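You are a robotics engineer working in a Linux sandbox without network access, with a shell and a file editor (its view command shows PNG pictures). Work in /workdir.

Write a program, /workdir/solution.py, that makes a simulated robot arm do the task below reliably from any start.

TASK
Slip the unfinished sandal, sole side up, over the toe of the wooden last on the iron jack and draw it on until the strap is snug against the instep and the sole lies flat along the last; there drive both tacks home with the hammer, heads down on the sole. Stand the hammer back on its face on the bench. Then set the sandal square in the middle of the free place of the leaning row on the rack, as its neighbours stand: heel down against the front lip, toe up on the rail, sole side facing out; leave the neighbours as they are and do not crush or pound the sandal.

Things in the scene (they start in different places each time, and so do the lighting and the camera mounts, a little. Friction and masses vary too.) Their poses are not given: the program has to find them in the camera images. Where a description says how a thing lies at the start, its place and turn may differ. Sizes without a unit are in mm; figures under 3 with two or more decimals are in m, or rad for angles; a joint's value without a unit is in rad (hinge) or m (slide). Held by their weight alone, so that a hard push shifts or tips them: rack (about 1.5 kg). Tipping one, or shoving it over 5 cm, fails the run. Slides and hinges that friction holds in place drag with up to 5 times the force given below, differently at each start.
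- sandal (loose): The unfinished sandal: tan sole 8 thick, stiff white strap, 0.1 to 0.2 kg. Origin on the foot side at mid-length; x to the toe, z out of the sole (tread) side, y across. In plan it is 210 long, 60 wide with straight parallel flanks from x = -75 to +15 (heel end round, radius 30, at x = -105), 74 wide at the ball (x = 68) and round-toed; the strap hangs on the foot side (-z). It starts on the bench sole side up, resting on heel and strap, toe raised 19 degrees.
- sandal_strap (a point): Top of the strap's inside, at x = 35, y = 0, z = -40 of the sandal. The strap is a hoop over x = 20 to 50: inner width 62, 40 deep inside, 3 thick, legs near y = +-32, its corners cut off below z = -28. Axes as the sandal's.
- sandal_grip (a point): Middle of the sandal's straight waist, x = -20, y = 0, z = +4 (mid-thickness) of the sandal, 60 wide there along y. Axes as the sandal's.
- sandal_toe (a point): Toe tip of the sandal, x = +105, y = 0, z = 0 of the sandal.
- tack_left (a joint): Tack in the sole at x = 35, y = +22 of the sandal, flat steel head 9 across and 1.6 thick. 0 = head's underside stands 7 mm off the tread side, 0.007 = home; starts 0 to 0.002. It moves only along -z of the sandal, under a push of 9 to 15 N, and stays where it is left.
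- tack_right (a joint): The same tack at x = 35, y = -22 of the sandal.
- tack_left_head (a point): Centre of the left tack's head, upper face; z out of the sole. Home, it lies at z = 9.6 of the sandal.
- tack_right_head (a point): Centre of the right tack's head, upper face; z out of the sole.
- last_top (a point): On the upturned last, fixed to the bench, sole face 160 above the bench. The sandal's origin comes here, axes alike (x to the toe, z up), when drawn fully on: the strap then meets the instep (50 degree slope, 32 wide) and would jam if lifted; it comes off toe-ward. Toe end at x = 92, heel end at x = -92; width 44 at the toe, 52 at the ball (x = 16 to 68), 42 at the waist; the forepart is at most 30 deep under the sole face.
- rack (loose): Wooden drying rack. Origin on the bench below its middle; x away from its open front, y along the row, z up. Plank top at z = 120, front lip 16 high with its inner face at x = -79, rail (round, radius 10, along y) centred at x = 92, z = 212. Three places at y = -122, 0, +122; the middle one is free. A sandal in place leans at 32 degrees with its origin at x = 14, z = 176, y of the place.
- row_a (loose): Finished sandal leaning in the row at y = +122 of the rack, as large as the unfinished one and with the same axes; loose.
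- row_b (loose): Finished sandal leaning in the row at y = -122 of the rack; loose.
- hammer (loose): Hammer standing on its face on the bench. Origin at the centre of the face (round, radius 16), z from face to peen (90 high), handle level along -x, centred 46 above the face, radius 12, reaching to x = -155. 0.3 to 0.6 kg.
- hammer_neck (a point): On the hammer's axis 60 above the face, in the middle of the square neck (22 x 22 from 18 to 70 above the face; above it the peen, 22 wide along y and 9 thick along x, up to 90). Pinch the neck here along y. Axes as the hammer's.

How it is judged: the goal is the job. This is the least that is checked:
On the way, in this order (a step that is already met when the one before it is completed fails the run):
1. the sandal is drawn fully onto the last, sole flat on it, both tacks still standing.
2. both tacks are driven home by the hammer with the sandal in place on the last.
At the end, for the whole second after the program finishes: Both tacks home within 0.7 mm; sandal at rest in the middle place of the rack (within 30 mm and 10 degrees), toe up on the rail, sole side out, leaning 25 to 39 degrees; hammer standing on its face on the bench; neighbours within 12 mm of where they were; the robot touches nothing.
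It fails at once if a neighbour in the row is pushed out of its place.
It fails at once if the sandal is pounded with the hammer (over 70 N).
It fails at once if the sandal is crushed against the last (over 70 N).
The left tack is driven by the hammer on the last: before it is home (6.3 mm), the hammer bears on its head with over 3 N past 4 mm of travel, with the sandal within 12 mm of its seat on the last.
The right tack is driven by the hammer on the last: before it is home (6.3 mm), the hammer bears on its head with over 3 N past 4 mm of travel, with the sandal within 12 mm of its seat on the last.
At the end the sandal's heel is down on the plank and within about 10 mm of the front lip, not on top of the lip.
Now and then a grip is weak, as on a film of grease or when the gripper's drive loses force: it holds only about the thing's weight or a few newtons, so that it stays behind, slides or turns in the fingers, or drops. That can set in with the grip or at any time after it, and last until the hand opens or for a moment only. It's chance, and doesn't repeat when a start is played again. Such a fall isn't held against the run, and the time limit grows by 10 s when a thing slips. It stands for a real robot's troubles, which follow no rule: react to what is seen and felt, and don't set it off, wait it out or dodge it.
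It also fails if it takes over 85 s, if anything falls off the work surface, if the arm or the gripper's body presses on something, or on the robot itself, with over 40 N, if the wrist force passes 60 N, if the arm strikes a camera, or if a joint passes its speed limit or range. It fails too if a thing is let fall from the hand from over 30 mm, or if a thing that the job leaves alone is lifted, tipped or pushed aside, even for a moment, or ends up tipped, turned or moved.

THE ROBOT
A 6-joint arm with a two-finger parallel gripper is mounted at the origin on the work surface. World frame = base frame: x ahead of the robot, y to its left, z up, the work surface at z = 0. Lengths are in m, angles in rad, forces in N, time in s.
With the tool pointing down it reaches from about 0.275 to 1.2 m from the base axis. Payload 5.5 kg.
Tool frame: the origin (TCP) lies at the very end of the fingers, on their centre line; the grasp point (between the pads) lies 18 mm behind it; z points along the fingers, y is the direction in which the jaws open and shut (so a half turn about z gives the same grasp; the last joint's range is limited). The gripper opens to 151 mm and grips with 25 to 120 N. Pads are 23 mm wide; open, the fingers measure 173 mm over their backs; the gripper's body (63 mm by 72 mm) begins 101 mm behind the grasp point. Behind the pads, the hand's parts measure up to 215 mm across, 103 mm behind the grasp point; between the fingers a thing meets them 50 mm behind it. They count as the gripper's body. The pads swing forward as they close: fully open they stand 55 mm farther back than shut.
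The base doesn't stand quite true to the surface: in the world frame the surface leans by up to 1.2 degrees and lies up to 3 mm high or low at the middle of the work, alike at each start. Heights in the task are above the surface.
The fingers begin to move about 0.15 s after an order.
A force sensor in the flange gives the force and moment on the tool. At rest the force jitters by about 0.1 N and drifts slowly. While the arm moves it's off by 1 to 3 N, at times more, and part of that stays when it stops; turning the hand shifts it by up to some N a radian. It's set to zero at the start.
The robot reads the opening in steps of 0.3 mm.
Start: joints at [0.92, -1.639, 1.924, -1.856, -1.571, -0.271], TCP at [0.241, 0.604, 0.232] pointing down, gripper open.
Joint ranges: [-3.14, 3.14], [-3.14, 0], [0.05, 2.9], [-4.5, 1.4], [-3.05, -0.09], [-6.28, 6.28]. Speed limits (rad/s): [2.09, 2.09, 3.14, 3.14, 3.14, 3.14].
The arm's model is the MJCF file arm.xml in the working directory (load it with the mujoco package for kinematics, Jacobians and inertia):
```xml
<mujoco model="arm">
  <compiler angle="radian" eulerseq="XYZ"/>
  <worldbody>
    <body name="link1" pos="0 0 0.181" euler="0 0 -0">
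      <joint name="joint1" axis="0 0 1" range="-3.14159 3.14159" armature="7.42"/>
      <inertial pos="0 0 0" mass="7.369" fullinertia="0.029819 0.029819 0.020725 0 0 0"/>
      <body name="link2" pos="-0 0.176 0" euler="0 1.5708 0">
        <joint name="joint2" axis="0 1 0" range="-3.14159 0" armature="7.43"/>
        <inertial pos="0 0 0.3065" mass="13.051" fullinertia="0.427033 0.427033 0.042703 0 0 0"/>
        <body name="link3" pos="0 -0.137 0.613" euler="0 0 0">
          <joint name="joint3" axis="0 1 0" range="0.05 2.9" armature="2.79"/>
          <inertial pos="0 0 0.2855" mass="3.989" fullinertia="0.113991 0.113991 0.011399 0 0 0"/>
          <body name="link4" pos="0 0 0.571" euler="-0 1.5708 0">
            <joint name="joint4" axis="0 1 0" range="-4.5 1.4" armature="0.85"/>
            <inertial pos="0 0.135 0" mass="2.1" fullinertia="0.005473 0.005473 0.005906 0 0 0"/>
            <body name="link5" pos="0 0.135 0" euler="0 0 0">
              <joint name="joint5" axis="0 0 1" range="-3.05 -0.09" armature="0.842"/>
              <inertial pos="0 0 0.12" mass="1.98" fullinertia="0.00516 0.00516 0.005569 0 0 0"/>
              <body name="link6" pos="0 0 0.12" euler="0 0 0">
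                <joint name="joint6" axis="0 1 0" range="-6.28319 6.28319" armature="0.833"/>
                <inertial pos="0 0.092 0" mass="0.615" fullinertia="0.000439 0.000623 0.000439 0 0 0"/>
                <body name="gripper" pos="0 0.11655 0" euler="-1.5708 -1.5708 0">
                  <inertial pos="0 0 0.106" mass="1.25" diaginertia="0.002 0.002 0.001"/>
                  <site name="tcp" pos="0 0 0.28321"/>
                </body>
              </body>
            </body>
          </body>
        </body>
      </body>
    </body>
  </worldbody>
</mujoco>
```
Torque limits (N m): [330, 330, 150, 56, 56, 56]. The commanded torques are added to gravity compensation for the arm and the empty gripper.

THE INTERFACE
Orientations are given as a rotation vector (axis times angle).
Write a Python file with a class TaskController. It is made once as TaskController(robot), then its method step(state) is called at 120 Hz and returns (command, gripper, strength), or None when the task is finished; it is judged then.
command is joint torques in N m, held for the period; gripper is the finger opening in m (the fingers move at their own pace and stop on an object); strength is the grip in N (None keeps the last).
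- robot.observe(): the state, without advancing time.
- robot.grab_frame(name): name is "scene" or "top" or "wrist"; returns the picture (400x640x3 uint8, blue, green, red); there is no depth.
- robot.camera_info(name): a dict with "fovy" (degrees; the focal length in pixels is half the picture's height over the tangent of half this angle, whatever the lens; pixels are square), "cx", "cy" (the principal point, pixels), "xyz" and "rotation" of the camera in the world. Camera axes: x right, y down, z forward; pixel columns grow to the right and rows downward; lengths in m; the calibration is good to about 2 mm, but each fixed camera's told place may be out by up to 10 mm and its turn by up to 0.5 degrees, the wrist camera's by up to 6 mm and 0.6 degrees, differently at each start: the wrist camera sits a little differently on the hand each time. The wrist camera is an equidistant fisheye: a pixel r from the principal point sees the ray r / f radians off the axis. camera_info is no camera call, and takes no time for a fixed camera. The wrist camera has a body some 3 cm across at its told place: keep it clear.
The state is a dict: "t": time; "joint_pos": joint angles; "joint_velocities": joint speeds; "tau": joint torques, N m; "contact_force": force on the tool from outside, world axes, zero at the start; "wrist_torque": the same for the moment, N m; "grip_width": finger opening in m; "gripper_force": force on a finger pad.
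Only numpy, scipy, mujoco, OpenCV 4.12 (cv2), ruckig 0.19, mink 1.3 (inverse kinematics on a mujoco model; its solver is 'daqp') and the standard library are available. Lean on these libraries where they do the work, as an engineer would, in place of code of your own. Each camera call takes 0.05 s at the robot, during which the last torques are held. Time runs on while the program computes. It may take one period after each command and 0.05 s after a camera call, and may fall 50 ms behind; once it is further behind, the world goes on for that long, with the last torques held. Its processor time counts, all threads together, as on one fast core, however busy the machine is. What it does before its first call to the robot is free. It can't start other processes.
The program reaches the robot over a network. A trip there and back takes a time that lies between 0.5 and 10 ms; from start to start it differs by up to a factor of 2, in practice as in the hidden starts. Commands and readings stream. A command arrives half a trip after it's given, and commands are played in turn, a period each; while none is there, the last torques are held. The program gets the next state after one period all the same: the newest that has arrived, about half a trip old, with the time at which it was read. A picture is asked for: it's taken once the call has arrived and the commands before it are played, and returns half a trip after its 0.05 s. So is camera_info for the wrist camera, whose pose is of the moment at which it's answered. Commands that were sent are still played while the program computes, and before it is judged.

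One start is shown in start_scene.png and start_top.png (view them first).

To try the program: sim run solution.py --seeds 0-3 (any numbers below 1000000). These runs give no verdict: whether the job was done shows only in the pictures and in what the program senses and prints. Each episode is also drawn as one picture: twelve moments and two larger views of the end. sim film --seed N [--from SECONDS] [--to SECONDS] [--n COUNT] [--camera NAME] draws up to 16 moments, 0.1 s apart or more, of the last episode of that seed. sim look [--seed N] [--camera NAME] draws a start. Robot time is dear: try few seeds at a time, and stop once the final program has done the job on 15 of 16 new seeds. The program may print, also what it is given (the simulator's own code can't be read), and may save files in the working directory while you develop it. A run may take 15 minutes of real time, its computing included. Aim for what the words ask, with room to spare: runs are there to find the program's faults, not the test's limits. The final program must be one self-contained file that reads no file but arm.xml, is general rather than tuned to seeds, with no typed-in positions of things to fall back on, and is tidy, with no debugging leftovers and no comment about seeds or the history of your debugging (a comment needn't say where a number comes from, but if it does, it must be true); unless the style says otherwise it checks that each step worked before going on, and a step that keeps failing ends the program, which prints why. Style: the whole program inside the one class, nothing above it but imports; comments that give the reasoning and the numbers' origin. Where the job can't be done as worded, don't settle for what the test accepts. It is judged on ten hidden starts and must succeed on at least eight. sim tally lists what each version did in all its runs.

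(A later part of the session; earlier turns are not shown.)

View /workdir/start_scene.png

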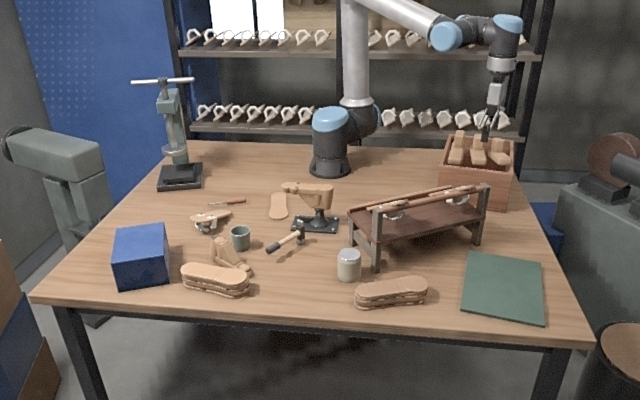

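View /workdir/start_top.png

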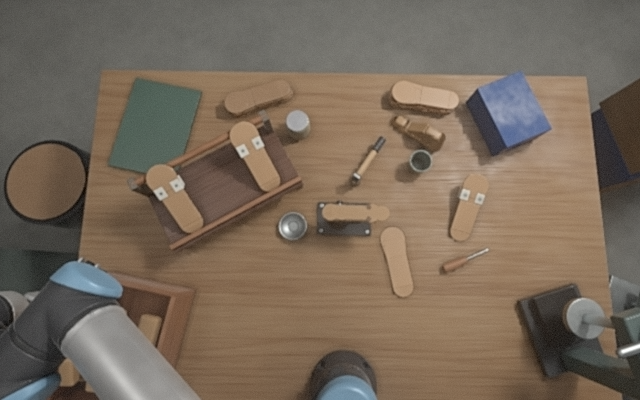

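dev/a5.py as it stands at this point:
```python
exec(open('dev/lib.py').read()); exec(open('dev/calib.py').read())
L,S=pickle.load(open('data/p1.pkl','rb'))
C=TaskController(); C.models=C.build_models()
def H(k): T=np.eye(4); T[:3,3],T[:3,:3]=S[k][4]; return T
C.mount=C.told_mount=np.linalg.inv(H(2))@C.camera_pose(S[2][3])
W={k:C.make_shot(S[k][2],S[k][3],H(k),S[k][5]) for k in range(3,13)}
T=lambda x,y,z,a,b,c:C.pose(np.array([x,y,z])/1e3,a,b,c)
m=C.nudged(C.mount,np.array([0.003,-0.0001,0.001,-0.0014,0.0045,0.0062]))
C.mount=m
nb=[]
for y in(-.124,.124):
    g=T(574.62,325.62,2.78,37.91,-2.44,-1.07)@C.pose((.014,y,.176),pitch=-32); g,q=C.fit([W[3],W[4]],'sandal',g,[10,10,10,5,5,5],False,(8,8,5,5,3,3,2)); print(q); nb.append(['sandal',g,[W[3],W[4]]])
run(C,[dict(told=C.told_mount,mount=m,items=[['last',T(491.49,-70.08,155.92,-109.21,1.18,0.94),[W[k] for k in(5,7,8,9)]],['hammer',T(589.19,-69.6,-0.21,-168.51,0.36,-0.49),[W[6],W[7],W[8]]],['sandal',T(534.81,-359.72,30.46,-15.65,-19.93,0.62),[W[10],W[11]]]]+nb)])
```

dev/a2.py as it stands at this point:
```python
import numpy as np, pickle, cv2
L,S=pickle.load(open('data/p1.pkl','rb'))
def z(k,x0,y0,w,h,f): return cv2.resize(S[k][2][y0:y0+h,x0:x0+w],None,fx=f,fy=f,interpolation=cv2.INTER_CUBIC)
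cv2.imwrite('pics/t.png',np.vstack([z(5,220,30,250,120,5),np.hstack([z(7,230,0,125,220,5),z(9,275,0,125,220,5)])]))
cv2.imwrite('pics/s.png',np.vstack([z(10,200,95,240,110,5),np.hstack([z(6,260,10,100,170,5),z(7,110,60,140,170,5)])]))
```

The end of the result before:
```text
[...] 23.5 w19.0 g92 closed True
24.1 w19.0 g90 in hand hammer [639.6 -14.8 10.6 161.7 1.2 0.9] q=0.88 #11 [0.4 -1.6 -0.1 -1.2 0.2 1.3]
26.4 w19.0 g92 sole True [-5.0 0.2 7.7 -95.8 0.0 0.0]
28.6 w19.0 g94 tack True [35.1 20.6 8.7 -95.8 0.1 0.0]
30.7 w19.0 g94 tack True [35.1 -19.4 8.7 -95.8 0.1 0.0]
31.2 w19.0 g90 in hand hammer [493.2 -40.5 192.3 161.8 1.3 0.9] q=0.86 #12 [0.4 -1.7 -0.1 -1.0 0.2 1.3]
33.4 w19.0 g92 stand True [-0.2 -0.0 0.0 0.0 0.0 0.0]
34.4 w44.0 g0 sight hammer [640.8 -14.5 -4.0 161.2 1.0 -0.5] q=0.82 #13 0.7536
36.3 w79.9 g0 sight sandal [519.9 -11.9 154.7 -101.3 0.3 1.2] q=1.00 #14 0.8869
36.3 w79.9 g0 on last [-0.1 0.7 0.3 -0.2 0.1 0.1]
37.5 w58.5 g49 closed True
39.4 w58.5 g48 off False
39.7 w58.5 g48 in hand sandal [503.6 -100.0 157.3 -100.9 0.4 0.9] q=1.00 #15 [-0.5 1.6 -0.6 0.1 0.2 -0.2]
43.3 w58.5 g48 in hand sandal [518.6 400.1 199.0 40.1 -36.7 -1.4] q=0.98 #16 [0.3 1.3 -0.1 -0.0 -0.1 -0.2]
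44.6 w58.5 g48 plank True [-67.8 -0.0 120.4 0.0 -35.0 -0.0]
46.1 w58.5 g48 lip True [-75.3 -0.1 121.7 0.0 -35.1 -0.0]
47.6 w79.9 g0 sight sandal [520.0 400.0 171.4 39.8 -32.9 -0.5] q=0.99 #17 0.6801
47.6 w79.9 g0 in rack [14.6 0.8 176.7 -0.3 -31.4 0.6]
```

```bash
cd /workdir; mkdir -p looks; for s in $(seq 10 33); do p=$(sim look --seed $s --camera top | awk '{print $2}'); mv $p looks/top_$s.png; done
cat > dev/a6.py <<'E'
exec(open('dev/lib.py').read())
cv2.setNumThreads(1)
d=load('d_37827'); info=d['S'][0][2]
C=TaskController(); C.models=C.build_models()
G={'row':C.pose((.55,0,0)),'last':C.pose((.55,0,.16)),'hammer':C.pose((.55,0,0)),'sandal':C.pose((.55,0,.034),pitch=-19)}
out=[]
for k in range(10,34):
    im=cv2.imread('looks/top_%d.png'%k); sh=C.make_shot(im,info); it={}; sc=[]
    for n,g in G.items():
        T,s=C.search(sh,n,g,(.3,.55),.004,np.arange(0,360,4)); it[n]=T; sc.append(s)
        if n=='row': cv2.fillConvexPoly(sh.maps,C.project(sh,np.array([[x,y,.18,1] for x,y in((-.09,-.18),(.11,-.18),(.11,.18),(-.09,.18))])@T[:3].T).astype(np.int32),(np.nan,np.nan))
    L=np.linalg.inv(it['last'])
    print(k,np.round(sc,2),[round(C.heading(T)) for T in it.values()],'hammer',show(L@it['hammer'])[[0,1,3]].round(),'toe in sandal',show(np.linalg.inv(it['sandal']@C.pose(pitch=19))@it['last']@C.pose((.07,0,0)))[:2].round())
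    out.append(cv2.resize(draw(C,sh,im,[(n,it[n]) for n in ('last','hammer','sandal')])[160:620,460:1060],None,fx=.75,fy=.75,interpolation=cv2.INTER_AREA))
cv2.imwrite('pics/t.png',np.vstack([np.hstack(out[i:i+4]) for i in range(0,24,4)]))
E
python3 dev/a6.py
```

View /workdir/pics/t.png

```bash
cd /workdir; cat > dev/plot.py <<'E'
def plot(t,ys,names,w=1500,h=260,lim=None):
    im=np.full((h,w,3),255,np.uint8); lo=min(y.min() for y in ys); hi=max(y.max() for y in ys)
    if lim: lo,hi=lim
    X=lambda t_:(t_-t[0])/(t[-1]-t[0])*(w-60)+50; Y=lambda y:h-20-(y-lo)/(hi-lo+1e-9)*(h-30)
    for v in np.linspace(lo,hi,6): cv2.line(im,(50,int(Y(v))),(w,int(Y(v))),(220,)*3); cv2.putText(im,'%.1f'%v,(0,int(Y(v))+4),0,.4,(0,0,0))
    for v in np.arange(np.ceil(t[0]),t[-1]): cv2.line(im,(int(X(v)),0),(int(X(v)),h-20),(220,)*3); cv2.putText(im,'%d'%v,(int(X(v)),h-5),0,.4,(0,0,0))
    for i,(y,c) in enumerate(zip(ys,[(0,0,220),(0,150,0),(220,0,0),(0,0,0)])):
        cv2.polylines(im,[np.c_[X(t),Y(y)].astype(np.int32)],False,c); cv2.putText(im,names[i],(60+100*i,12),0,.45,c)
    return im
import mujoco
_m=mujoco.MjModel.from_xml_path('/workdir/arm.xml'); _d=mujoco.MjData(_m)
def fkp(q): _d.qpos[:]=q; mujoco.mj_kinematics(_m,_d); return _d.site_xpos[0].copy()
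def trace(tag,a,b,zl=None):
    L=load(tag)['L']; L=L[(L[:,0]>a)&(L[:,0]<b)]; P=np.array([fkp(q) for q in L[:,1:7]])*1e3; F=L[:,10:13]-L[:10,10:13].mean(0)
    return [plot(L[:,0],list(F.T),['fx','fy','fz']),plot(L[:,0],[P[:,2]-P[:,2].min(),L[:,9]*1e3-P[:,2].min()],['z','goal'],lim=zl,h=200)]
E
cat > dev/a7.py <<'E'
exec(open('dev/lib.py').read());exec(open('dev/plot.py').read())
cv2.imwrite('pics/s.png',np.vstack(trace('d_37827',25.6,31,(-3,15))+trace('d_59285',25.6,31,(-3,15))+trace('d_59285',15.3,19.8,(-1,5))+trace('d_59285',43.4,47,(-2,10))))
C=TaskController(); C.models=C.build_models(); out=[]
for tag,k in (('d_37827',7),('d_37827',5),('d_37827',3),('d_46693',9),('d_46693',12),('d_59285',11)):
    d=load(tag); S=d['S'][k]; F=[t for f in d['F'] for t in f if t[2]==[k]][0]; C.mount=F[4]; sh=C.make_shot(*S[1:]); im=S[1].copy(); im[np.isnan(sh.maps[...,0])]//=2
    out.append(draw(C,sh,im,[(F[0],F[1])],3)[:850,660:1260])
cv2.imwrite('pics/u.png',np.vstack([np.hstack(out[:3]),np.hstack(out[3:])]))
E
python3 dev/a7.py
```

View /workdir/pics/s.png

View /workdir/pics/u.png

```text
10 [0.76 0.44 0.75 0.89] [40, -104, -164, 20] hammer [-58. 101. -60.] toe in sandal [ 52. 147.]
11 [0.82 0.53 0.75 0.92] [32, -80, 168, -44] hammer [ -99.  131. -112.] toe in sandal [-177.  189.]
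12 [0.87 0.56 0.71 0.56] [40, -76, -172, 20] hammer [ -4. 116. -96.] toe in sandal [144. -86.]
13 [0.68 0.53 0.76 0.91] [32, -96, -172, -20] hammer [-112.  109.  -76.] toe in sandal [-74. 205.]
14 [0.83 0.64 0.72 0.84] [40, -76, 176, -32] hammer [ -72.  208. -108.] toe in sandal [-74.  90.]
15 [0.81 0.62 0.73 0.71] [36, -80, 176, 4] hammer [ -76.  168. -104.] toe in sandal [-25. 157.]
16 [0.82 0.46 0.71 0.87] [44, -92, 168, -28] hammer [  29.   93. -100.] toe in sandal [-134.  280.]
17 [0.77 0.51 0.71 0.9 ] [36, -96, 176, -52] hammer [-99. 102. -88.] toe in sandal [-137.  154.]
18 [0.82 0.55 0.77 0.9 ] [32, -76, -148, -32] hammer [  1. 169. -72.] toe in sandal [-94. 205.]
19 [0.85 0.5  0.76 0.89] [32, -88, 164, -16] hammer [  15.   92. -108.] toe in sandal [-14. 189.]
20 [0.9  0.6  0.69 0.89] [36, -80, 160, -52] hammer [ -47.  146. -120.] toe in sandal [-124.  178.]
21 [0.74 0.51 0.75 0.88] [32, -104, 148, -20] hammer [-163.    9. -108.] toe in sandal [ 55. 161.]
22 [0.75 0.49 0.71 0.86] [40, -92, 172, 16] hammer [-12. 120. -96.] toe in sandal [109. 187.]
23 [0.78 0.47 0.74 0.78] [32, -104, -156, 0] hammer [-140.   81.  -52.] toe in sandal [-21. 144.]
24 [0.64 0.49 0.69 0.88] [32, -104, -164, -12] hammer [-56. 126. -60.] toe in sandal [-17. 250.]
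25 [0.77 0.44 0.76 0.78] [32, -96, 156, -12] hammer [ -85.  120. -108.] toe in sandal [-14. 298.]
26 [0.81 0.52 0.74 0.88] [32, -80, -176, 8] hammer [-20.  93. -96.] toe in sandal [ 74. 182.]
27 [0.77 0.48 0.78 0.89] [32, -96, 160, -20] hammer [ -40.  108. -104.] toe in sandal [-45. 195.]
28 [0.79 0.48 0.71 0.76] [44, -108, -172, -52] hammer [ 18.  99. -64.] toe in sandal [-161.  160.]
29 [0.74 0.5  0.68 0.89] [40, -84, -156, -36] hammer [-98.  99. -72.] toe in sandal [-75. 191.]
30 [0.89 0.6  0.75 0.89] [44, -84, 180, -24] hammer [-24. 115. -96.] toe in sandal [-72. 181.]
31 [0.82 0.56 0.76 0.91] [40, -84, -172, 20] hammer [-182.  104.  -88.] toe in sandal [ 28. 137.]
32 [0.69 0.58 0.72 0.89] [44, -68, -160, -32] hammer [ 21. 169. -92.] toe in sandal [-145.  243.]
33 [0.86 0.55 0.72 0.89] [28, -84, -156, -36] hammer [-66. 180. -72.] toe in sandal [-110.  190.]
```

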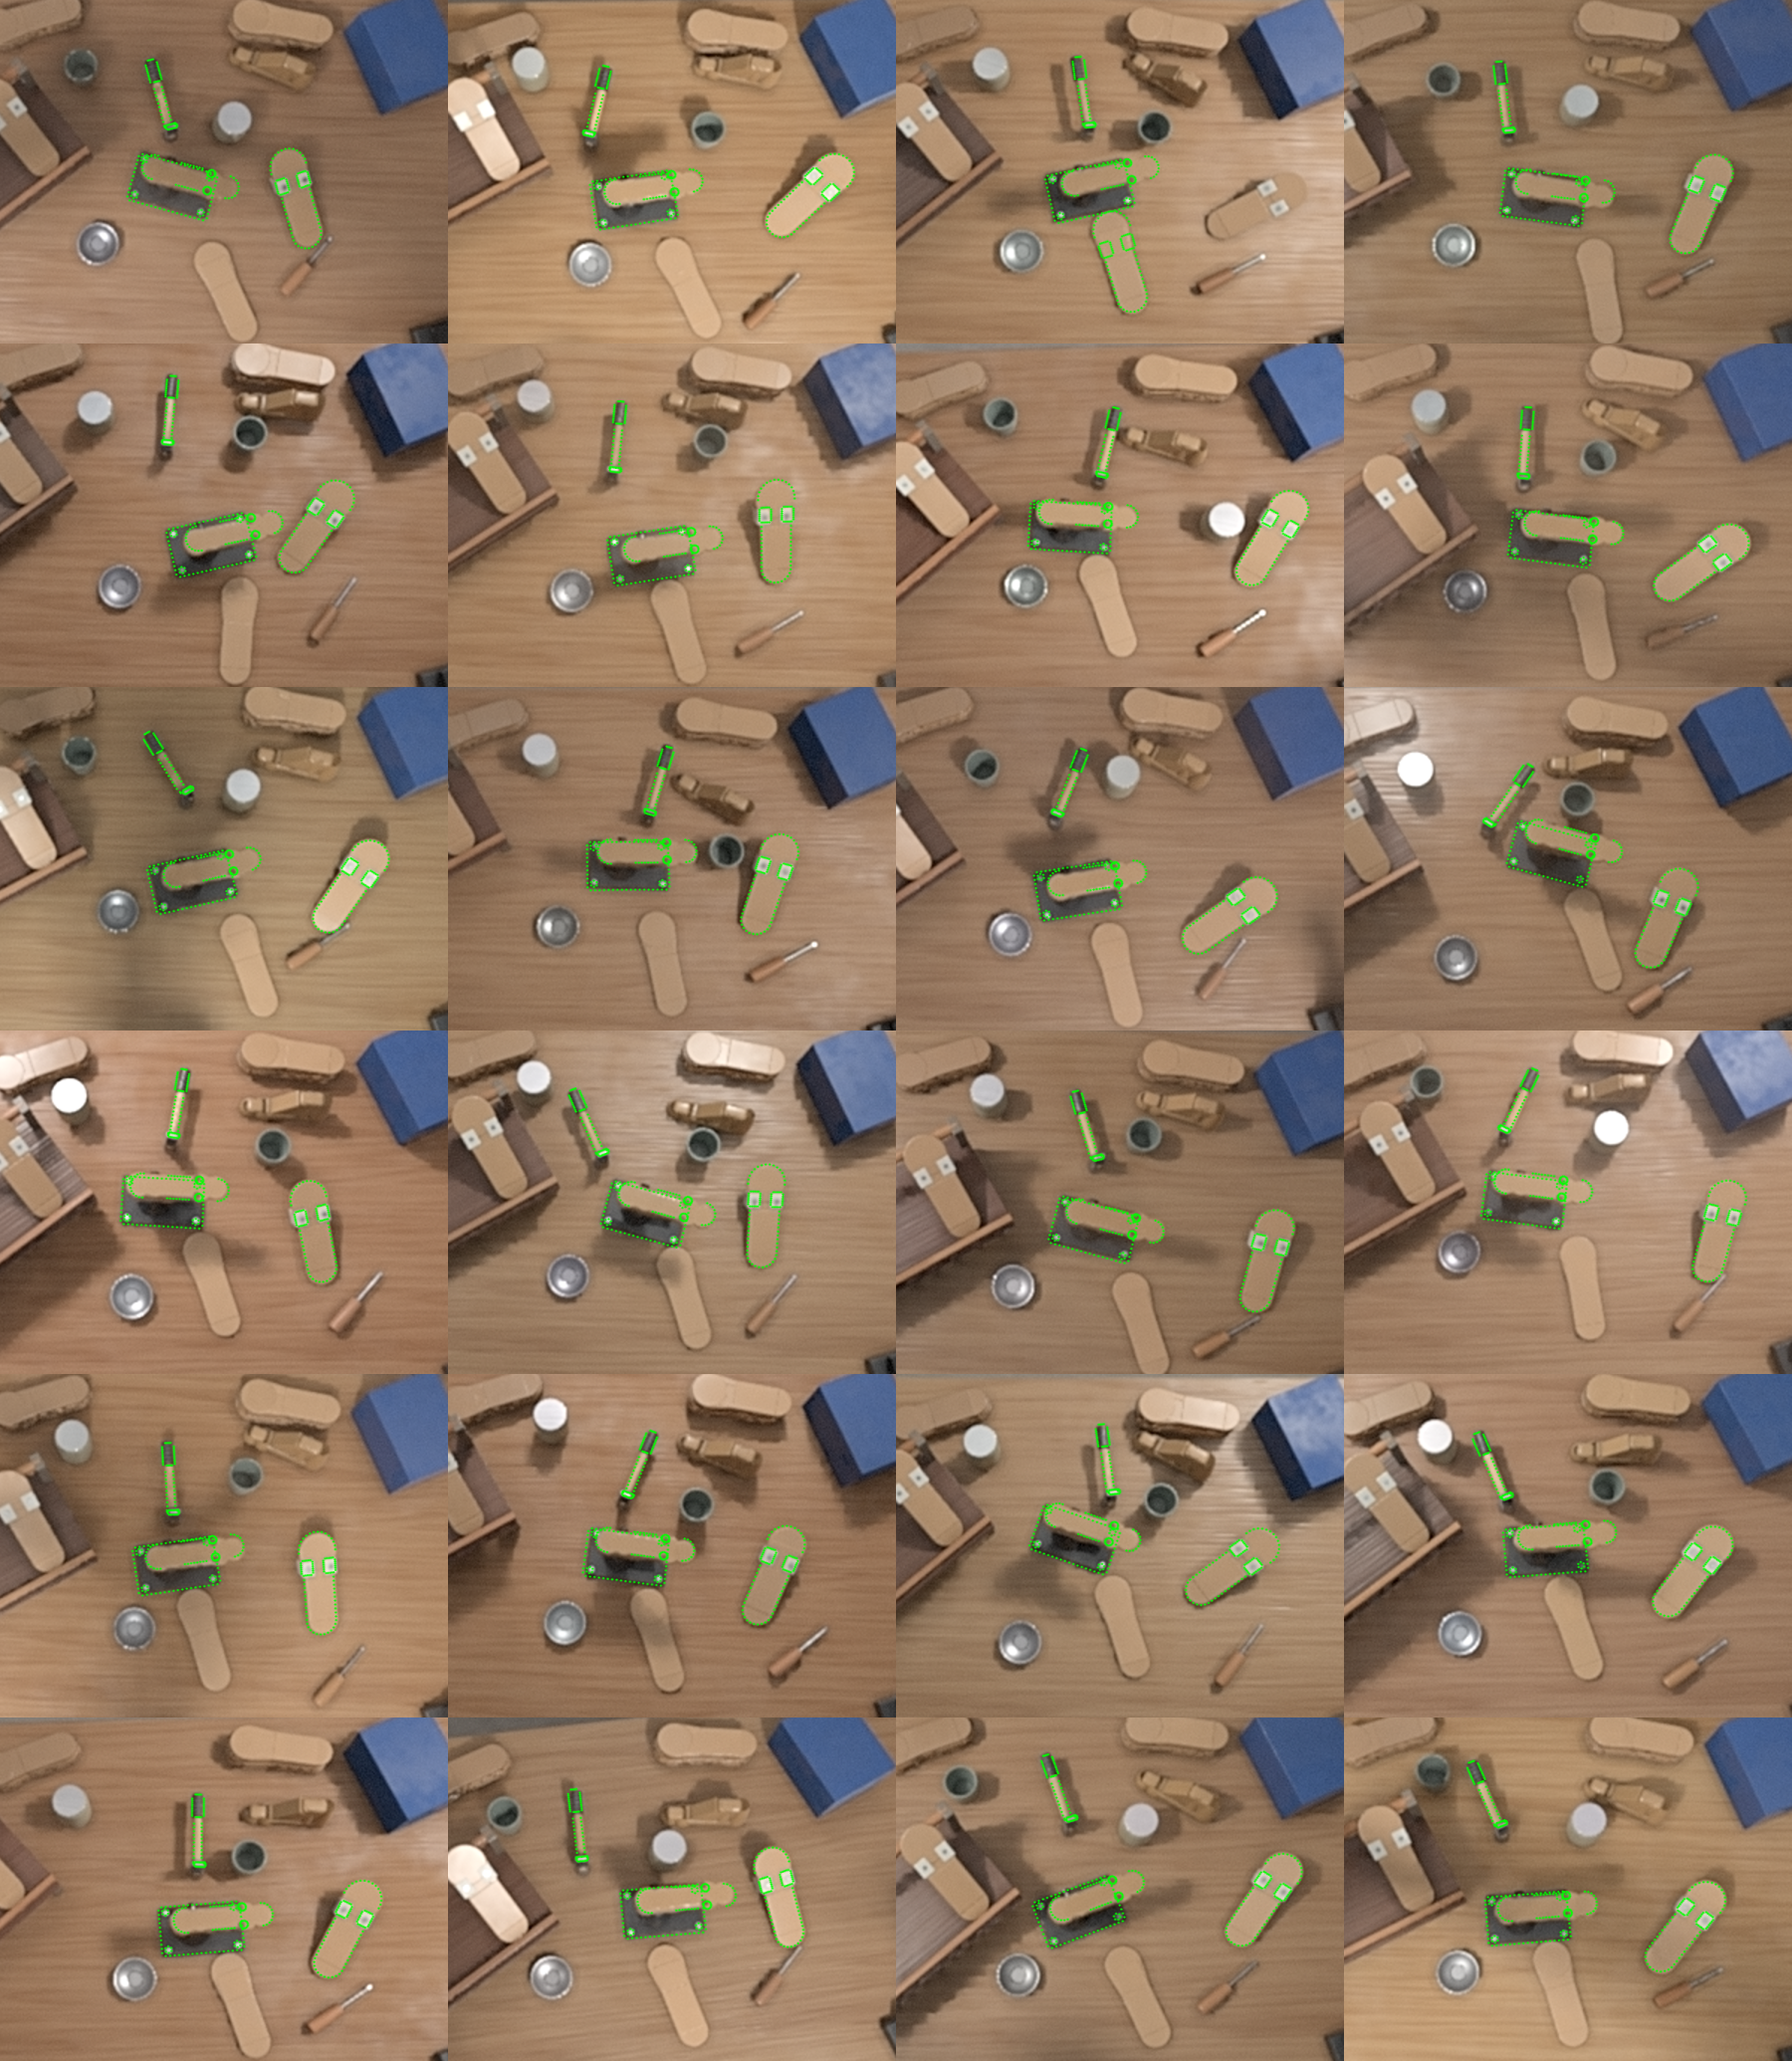

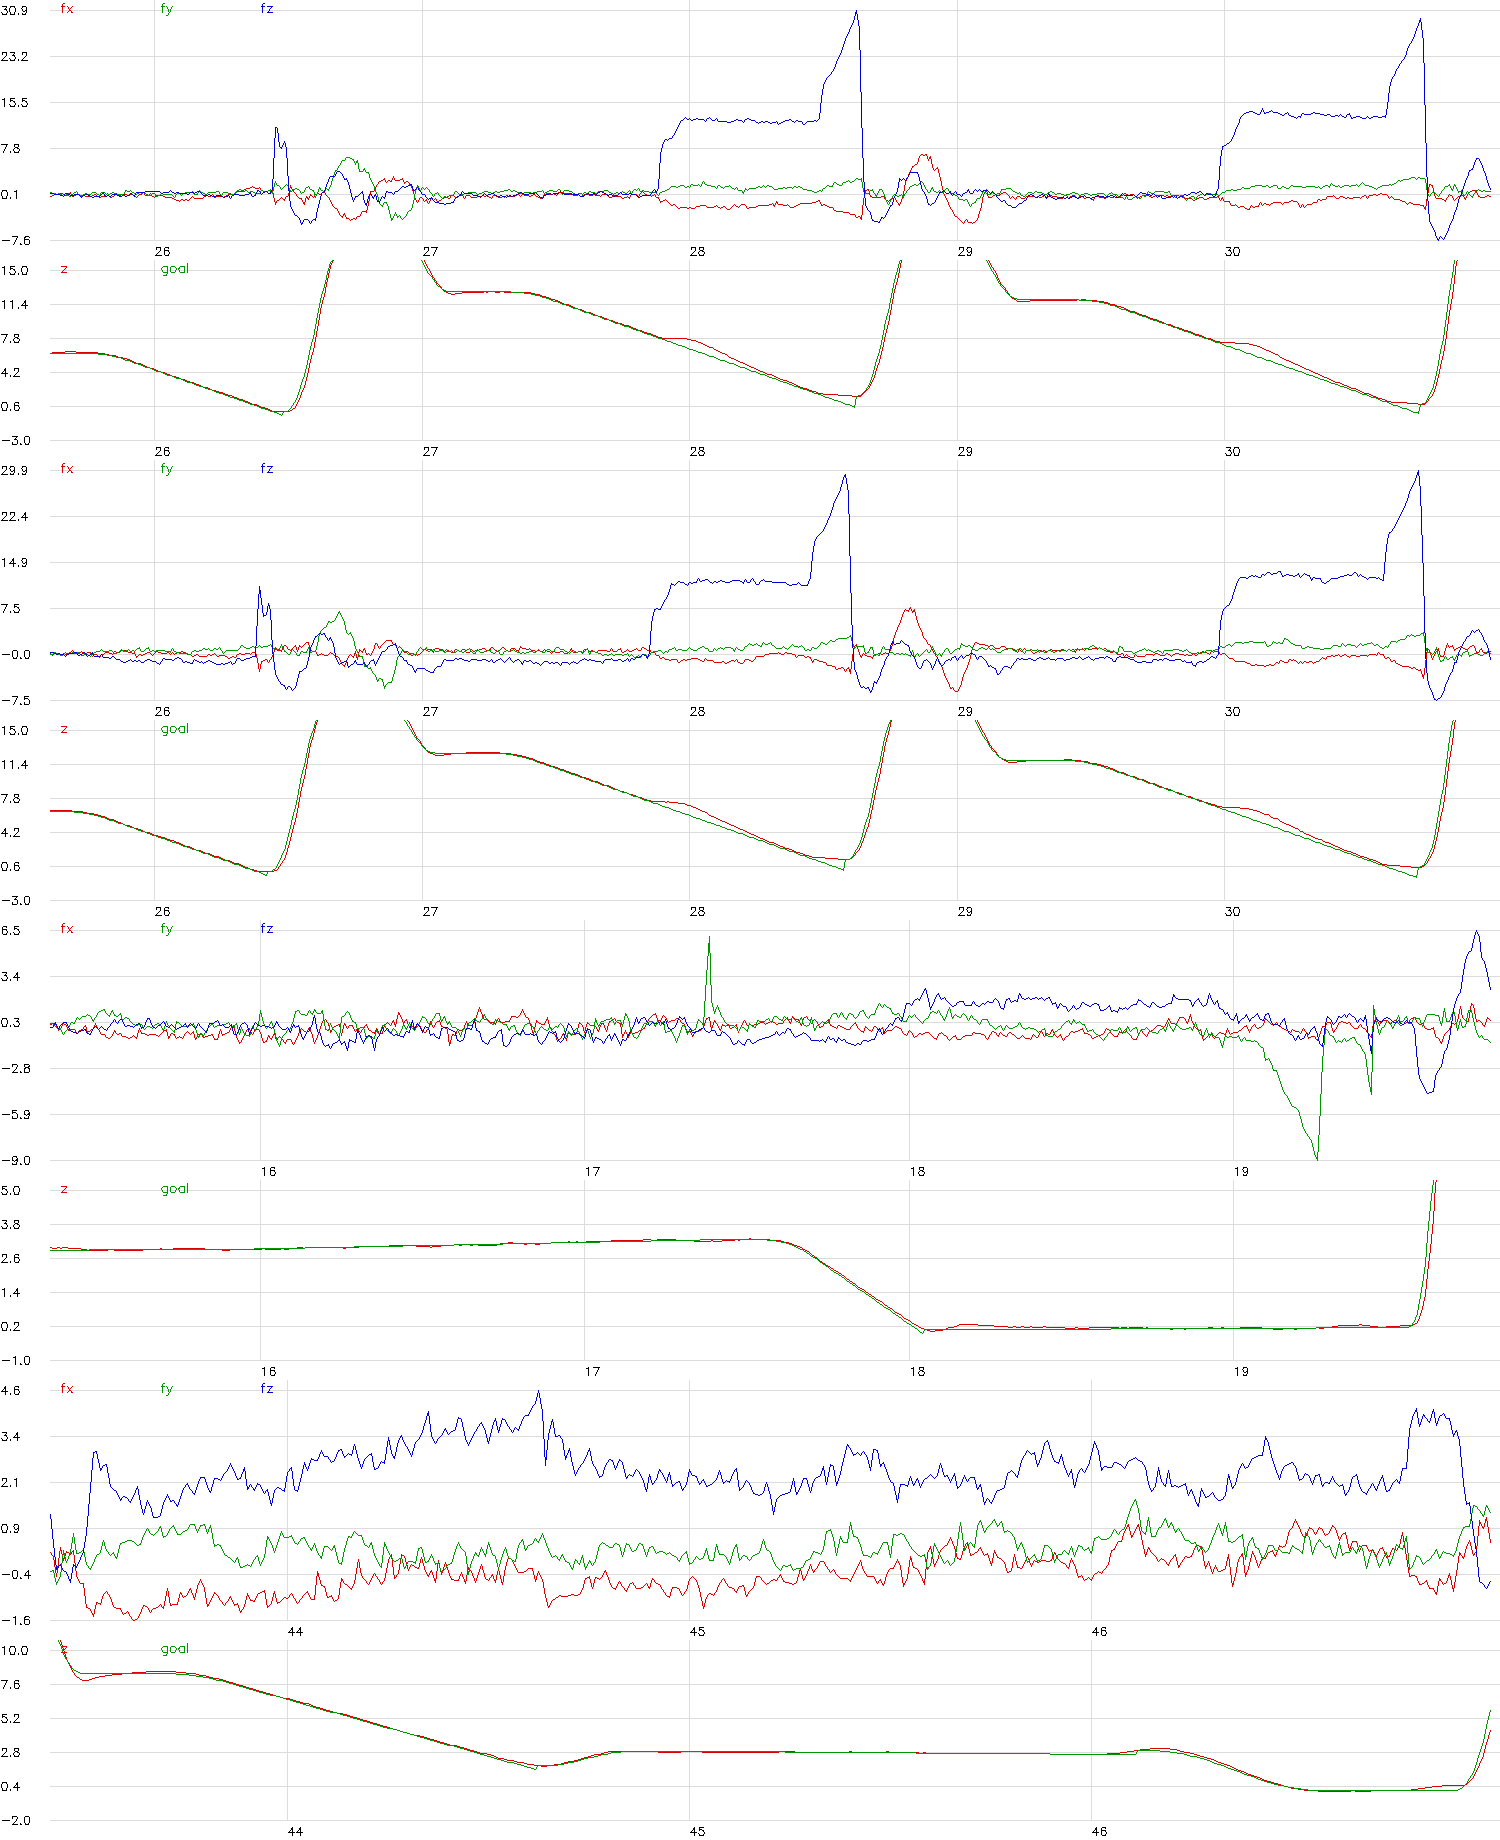

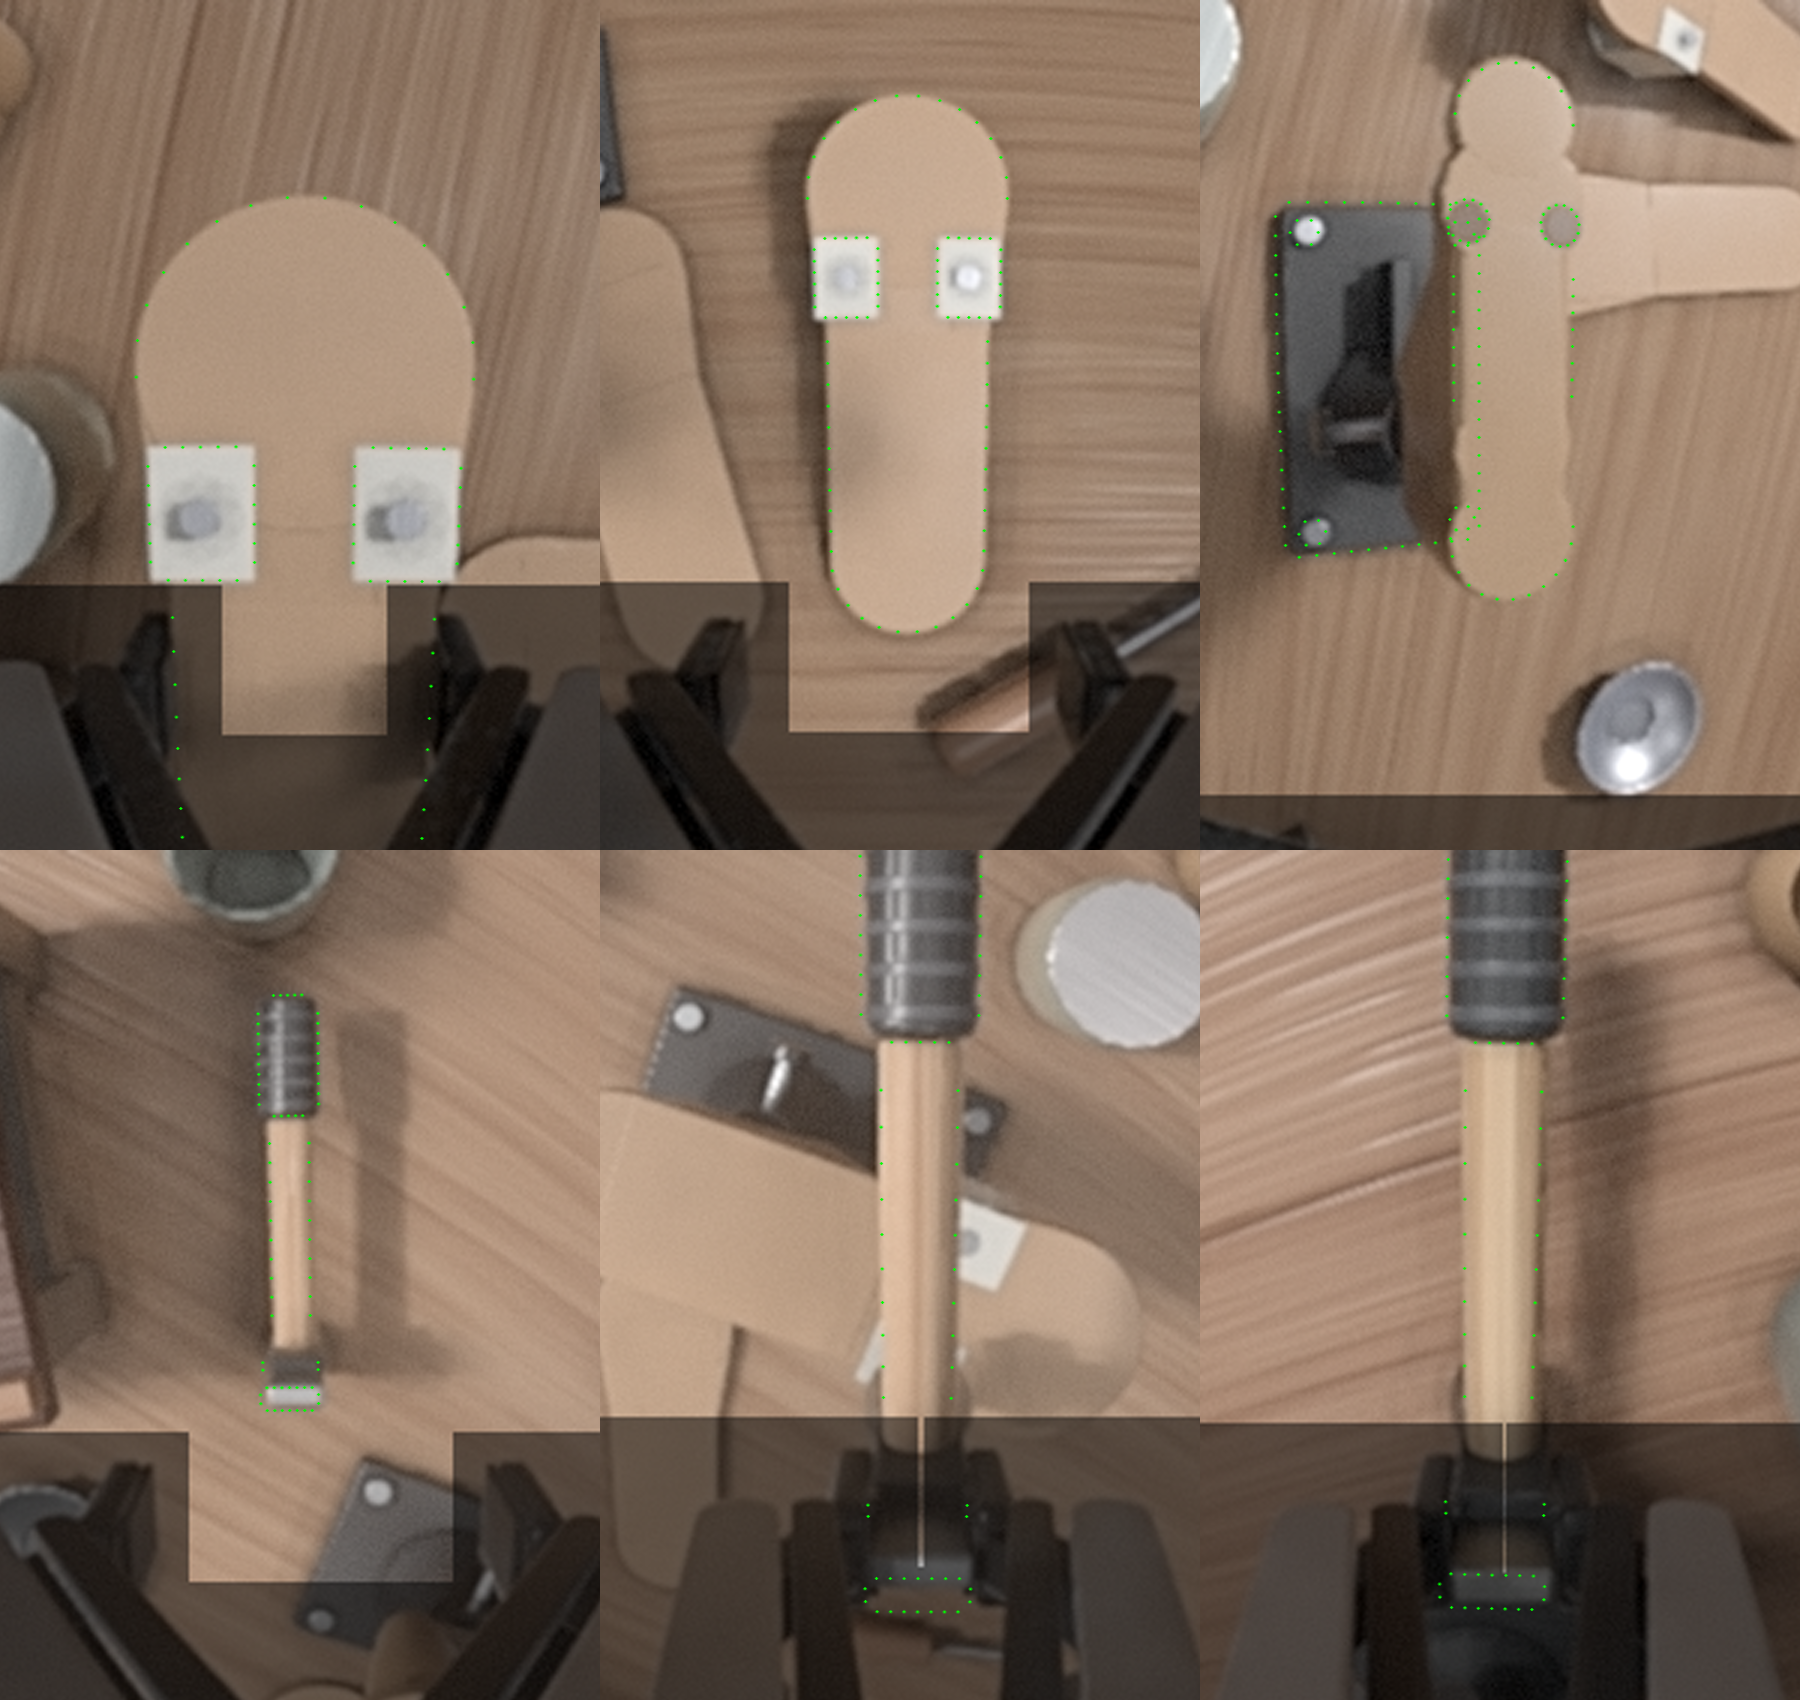

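```bash
cd /workdir; cat > dev/a8.py <<'E'
exec(open('dev/lib.py').read()); exec(open('dev/calib.py').read())
C=TaskController(); C.models=C.build_models()
P0.update(px0=-108,py=50,pz=-153,bx0=-95,bx1=45,wy=21,ox=68.5,orr=20.7,tz=9,ty1=34.5,wr=8.5,gr=11.5)
D={t:load(t) for t in ('d_16756','d_37827','d_46693','d_59285')}
for B in (0.,.3,.6):
  C.BLOOM=B; sets=[]
  for t,d in D.items():
    W=[C.make_shot(*s[1:]) for s in d['S']]
    cal=[f for f in d['F'] if len(f)==2][0]; items=[[x[0],x[1],[W[k] for k in x[2]]] for x in cal]
    one={x[2][0]:x for f in d['F'] for x in f if len(x[2])==1}
    if len(W)>14:
        items.append(['sandal',one[8][1],[W[8],W[14]]]); items.append(['hammer',one[10][1],[W[9],W[10]]]); items.append(['sandal',one[6][1],[W[6]]])
    sets.append(dict(told=d['told'],mount=cal[0][4],items=items))
  print('BLOOM',B); run(C,sets)
E
python3 dev/a8.py
```

```text
Traceback (most recent call last):
  File "/workdir/dev/a8.py", line 8, in <module>
    W=[C.make_shot(*s[1:]) for s in d['S']]
       ~~~~~~~~~~~^^^^^^^^
  File "<string>", line 113, in make_shot
  File "<string>", line 130, in project
  File "<string>", line 127, in eye
AttributeError: 'TaskController' object has no attribute 'mount'
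```

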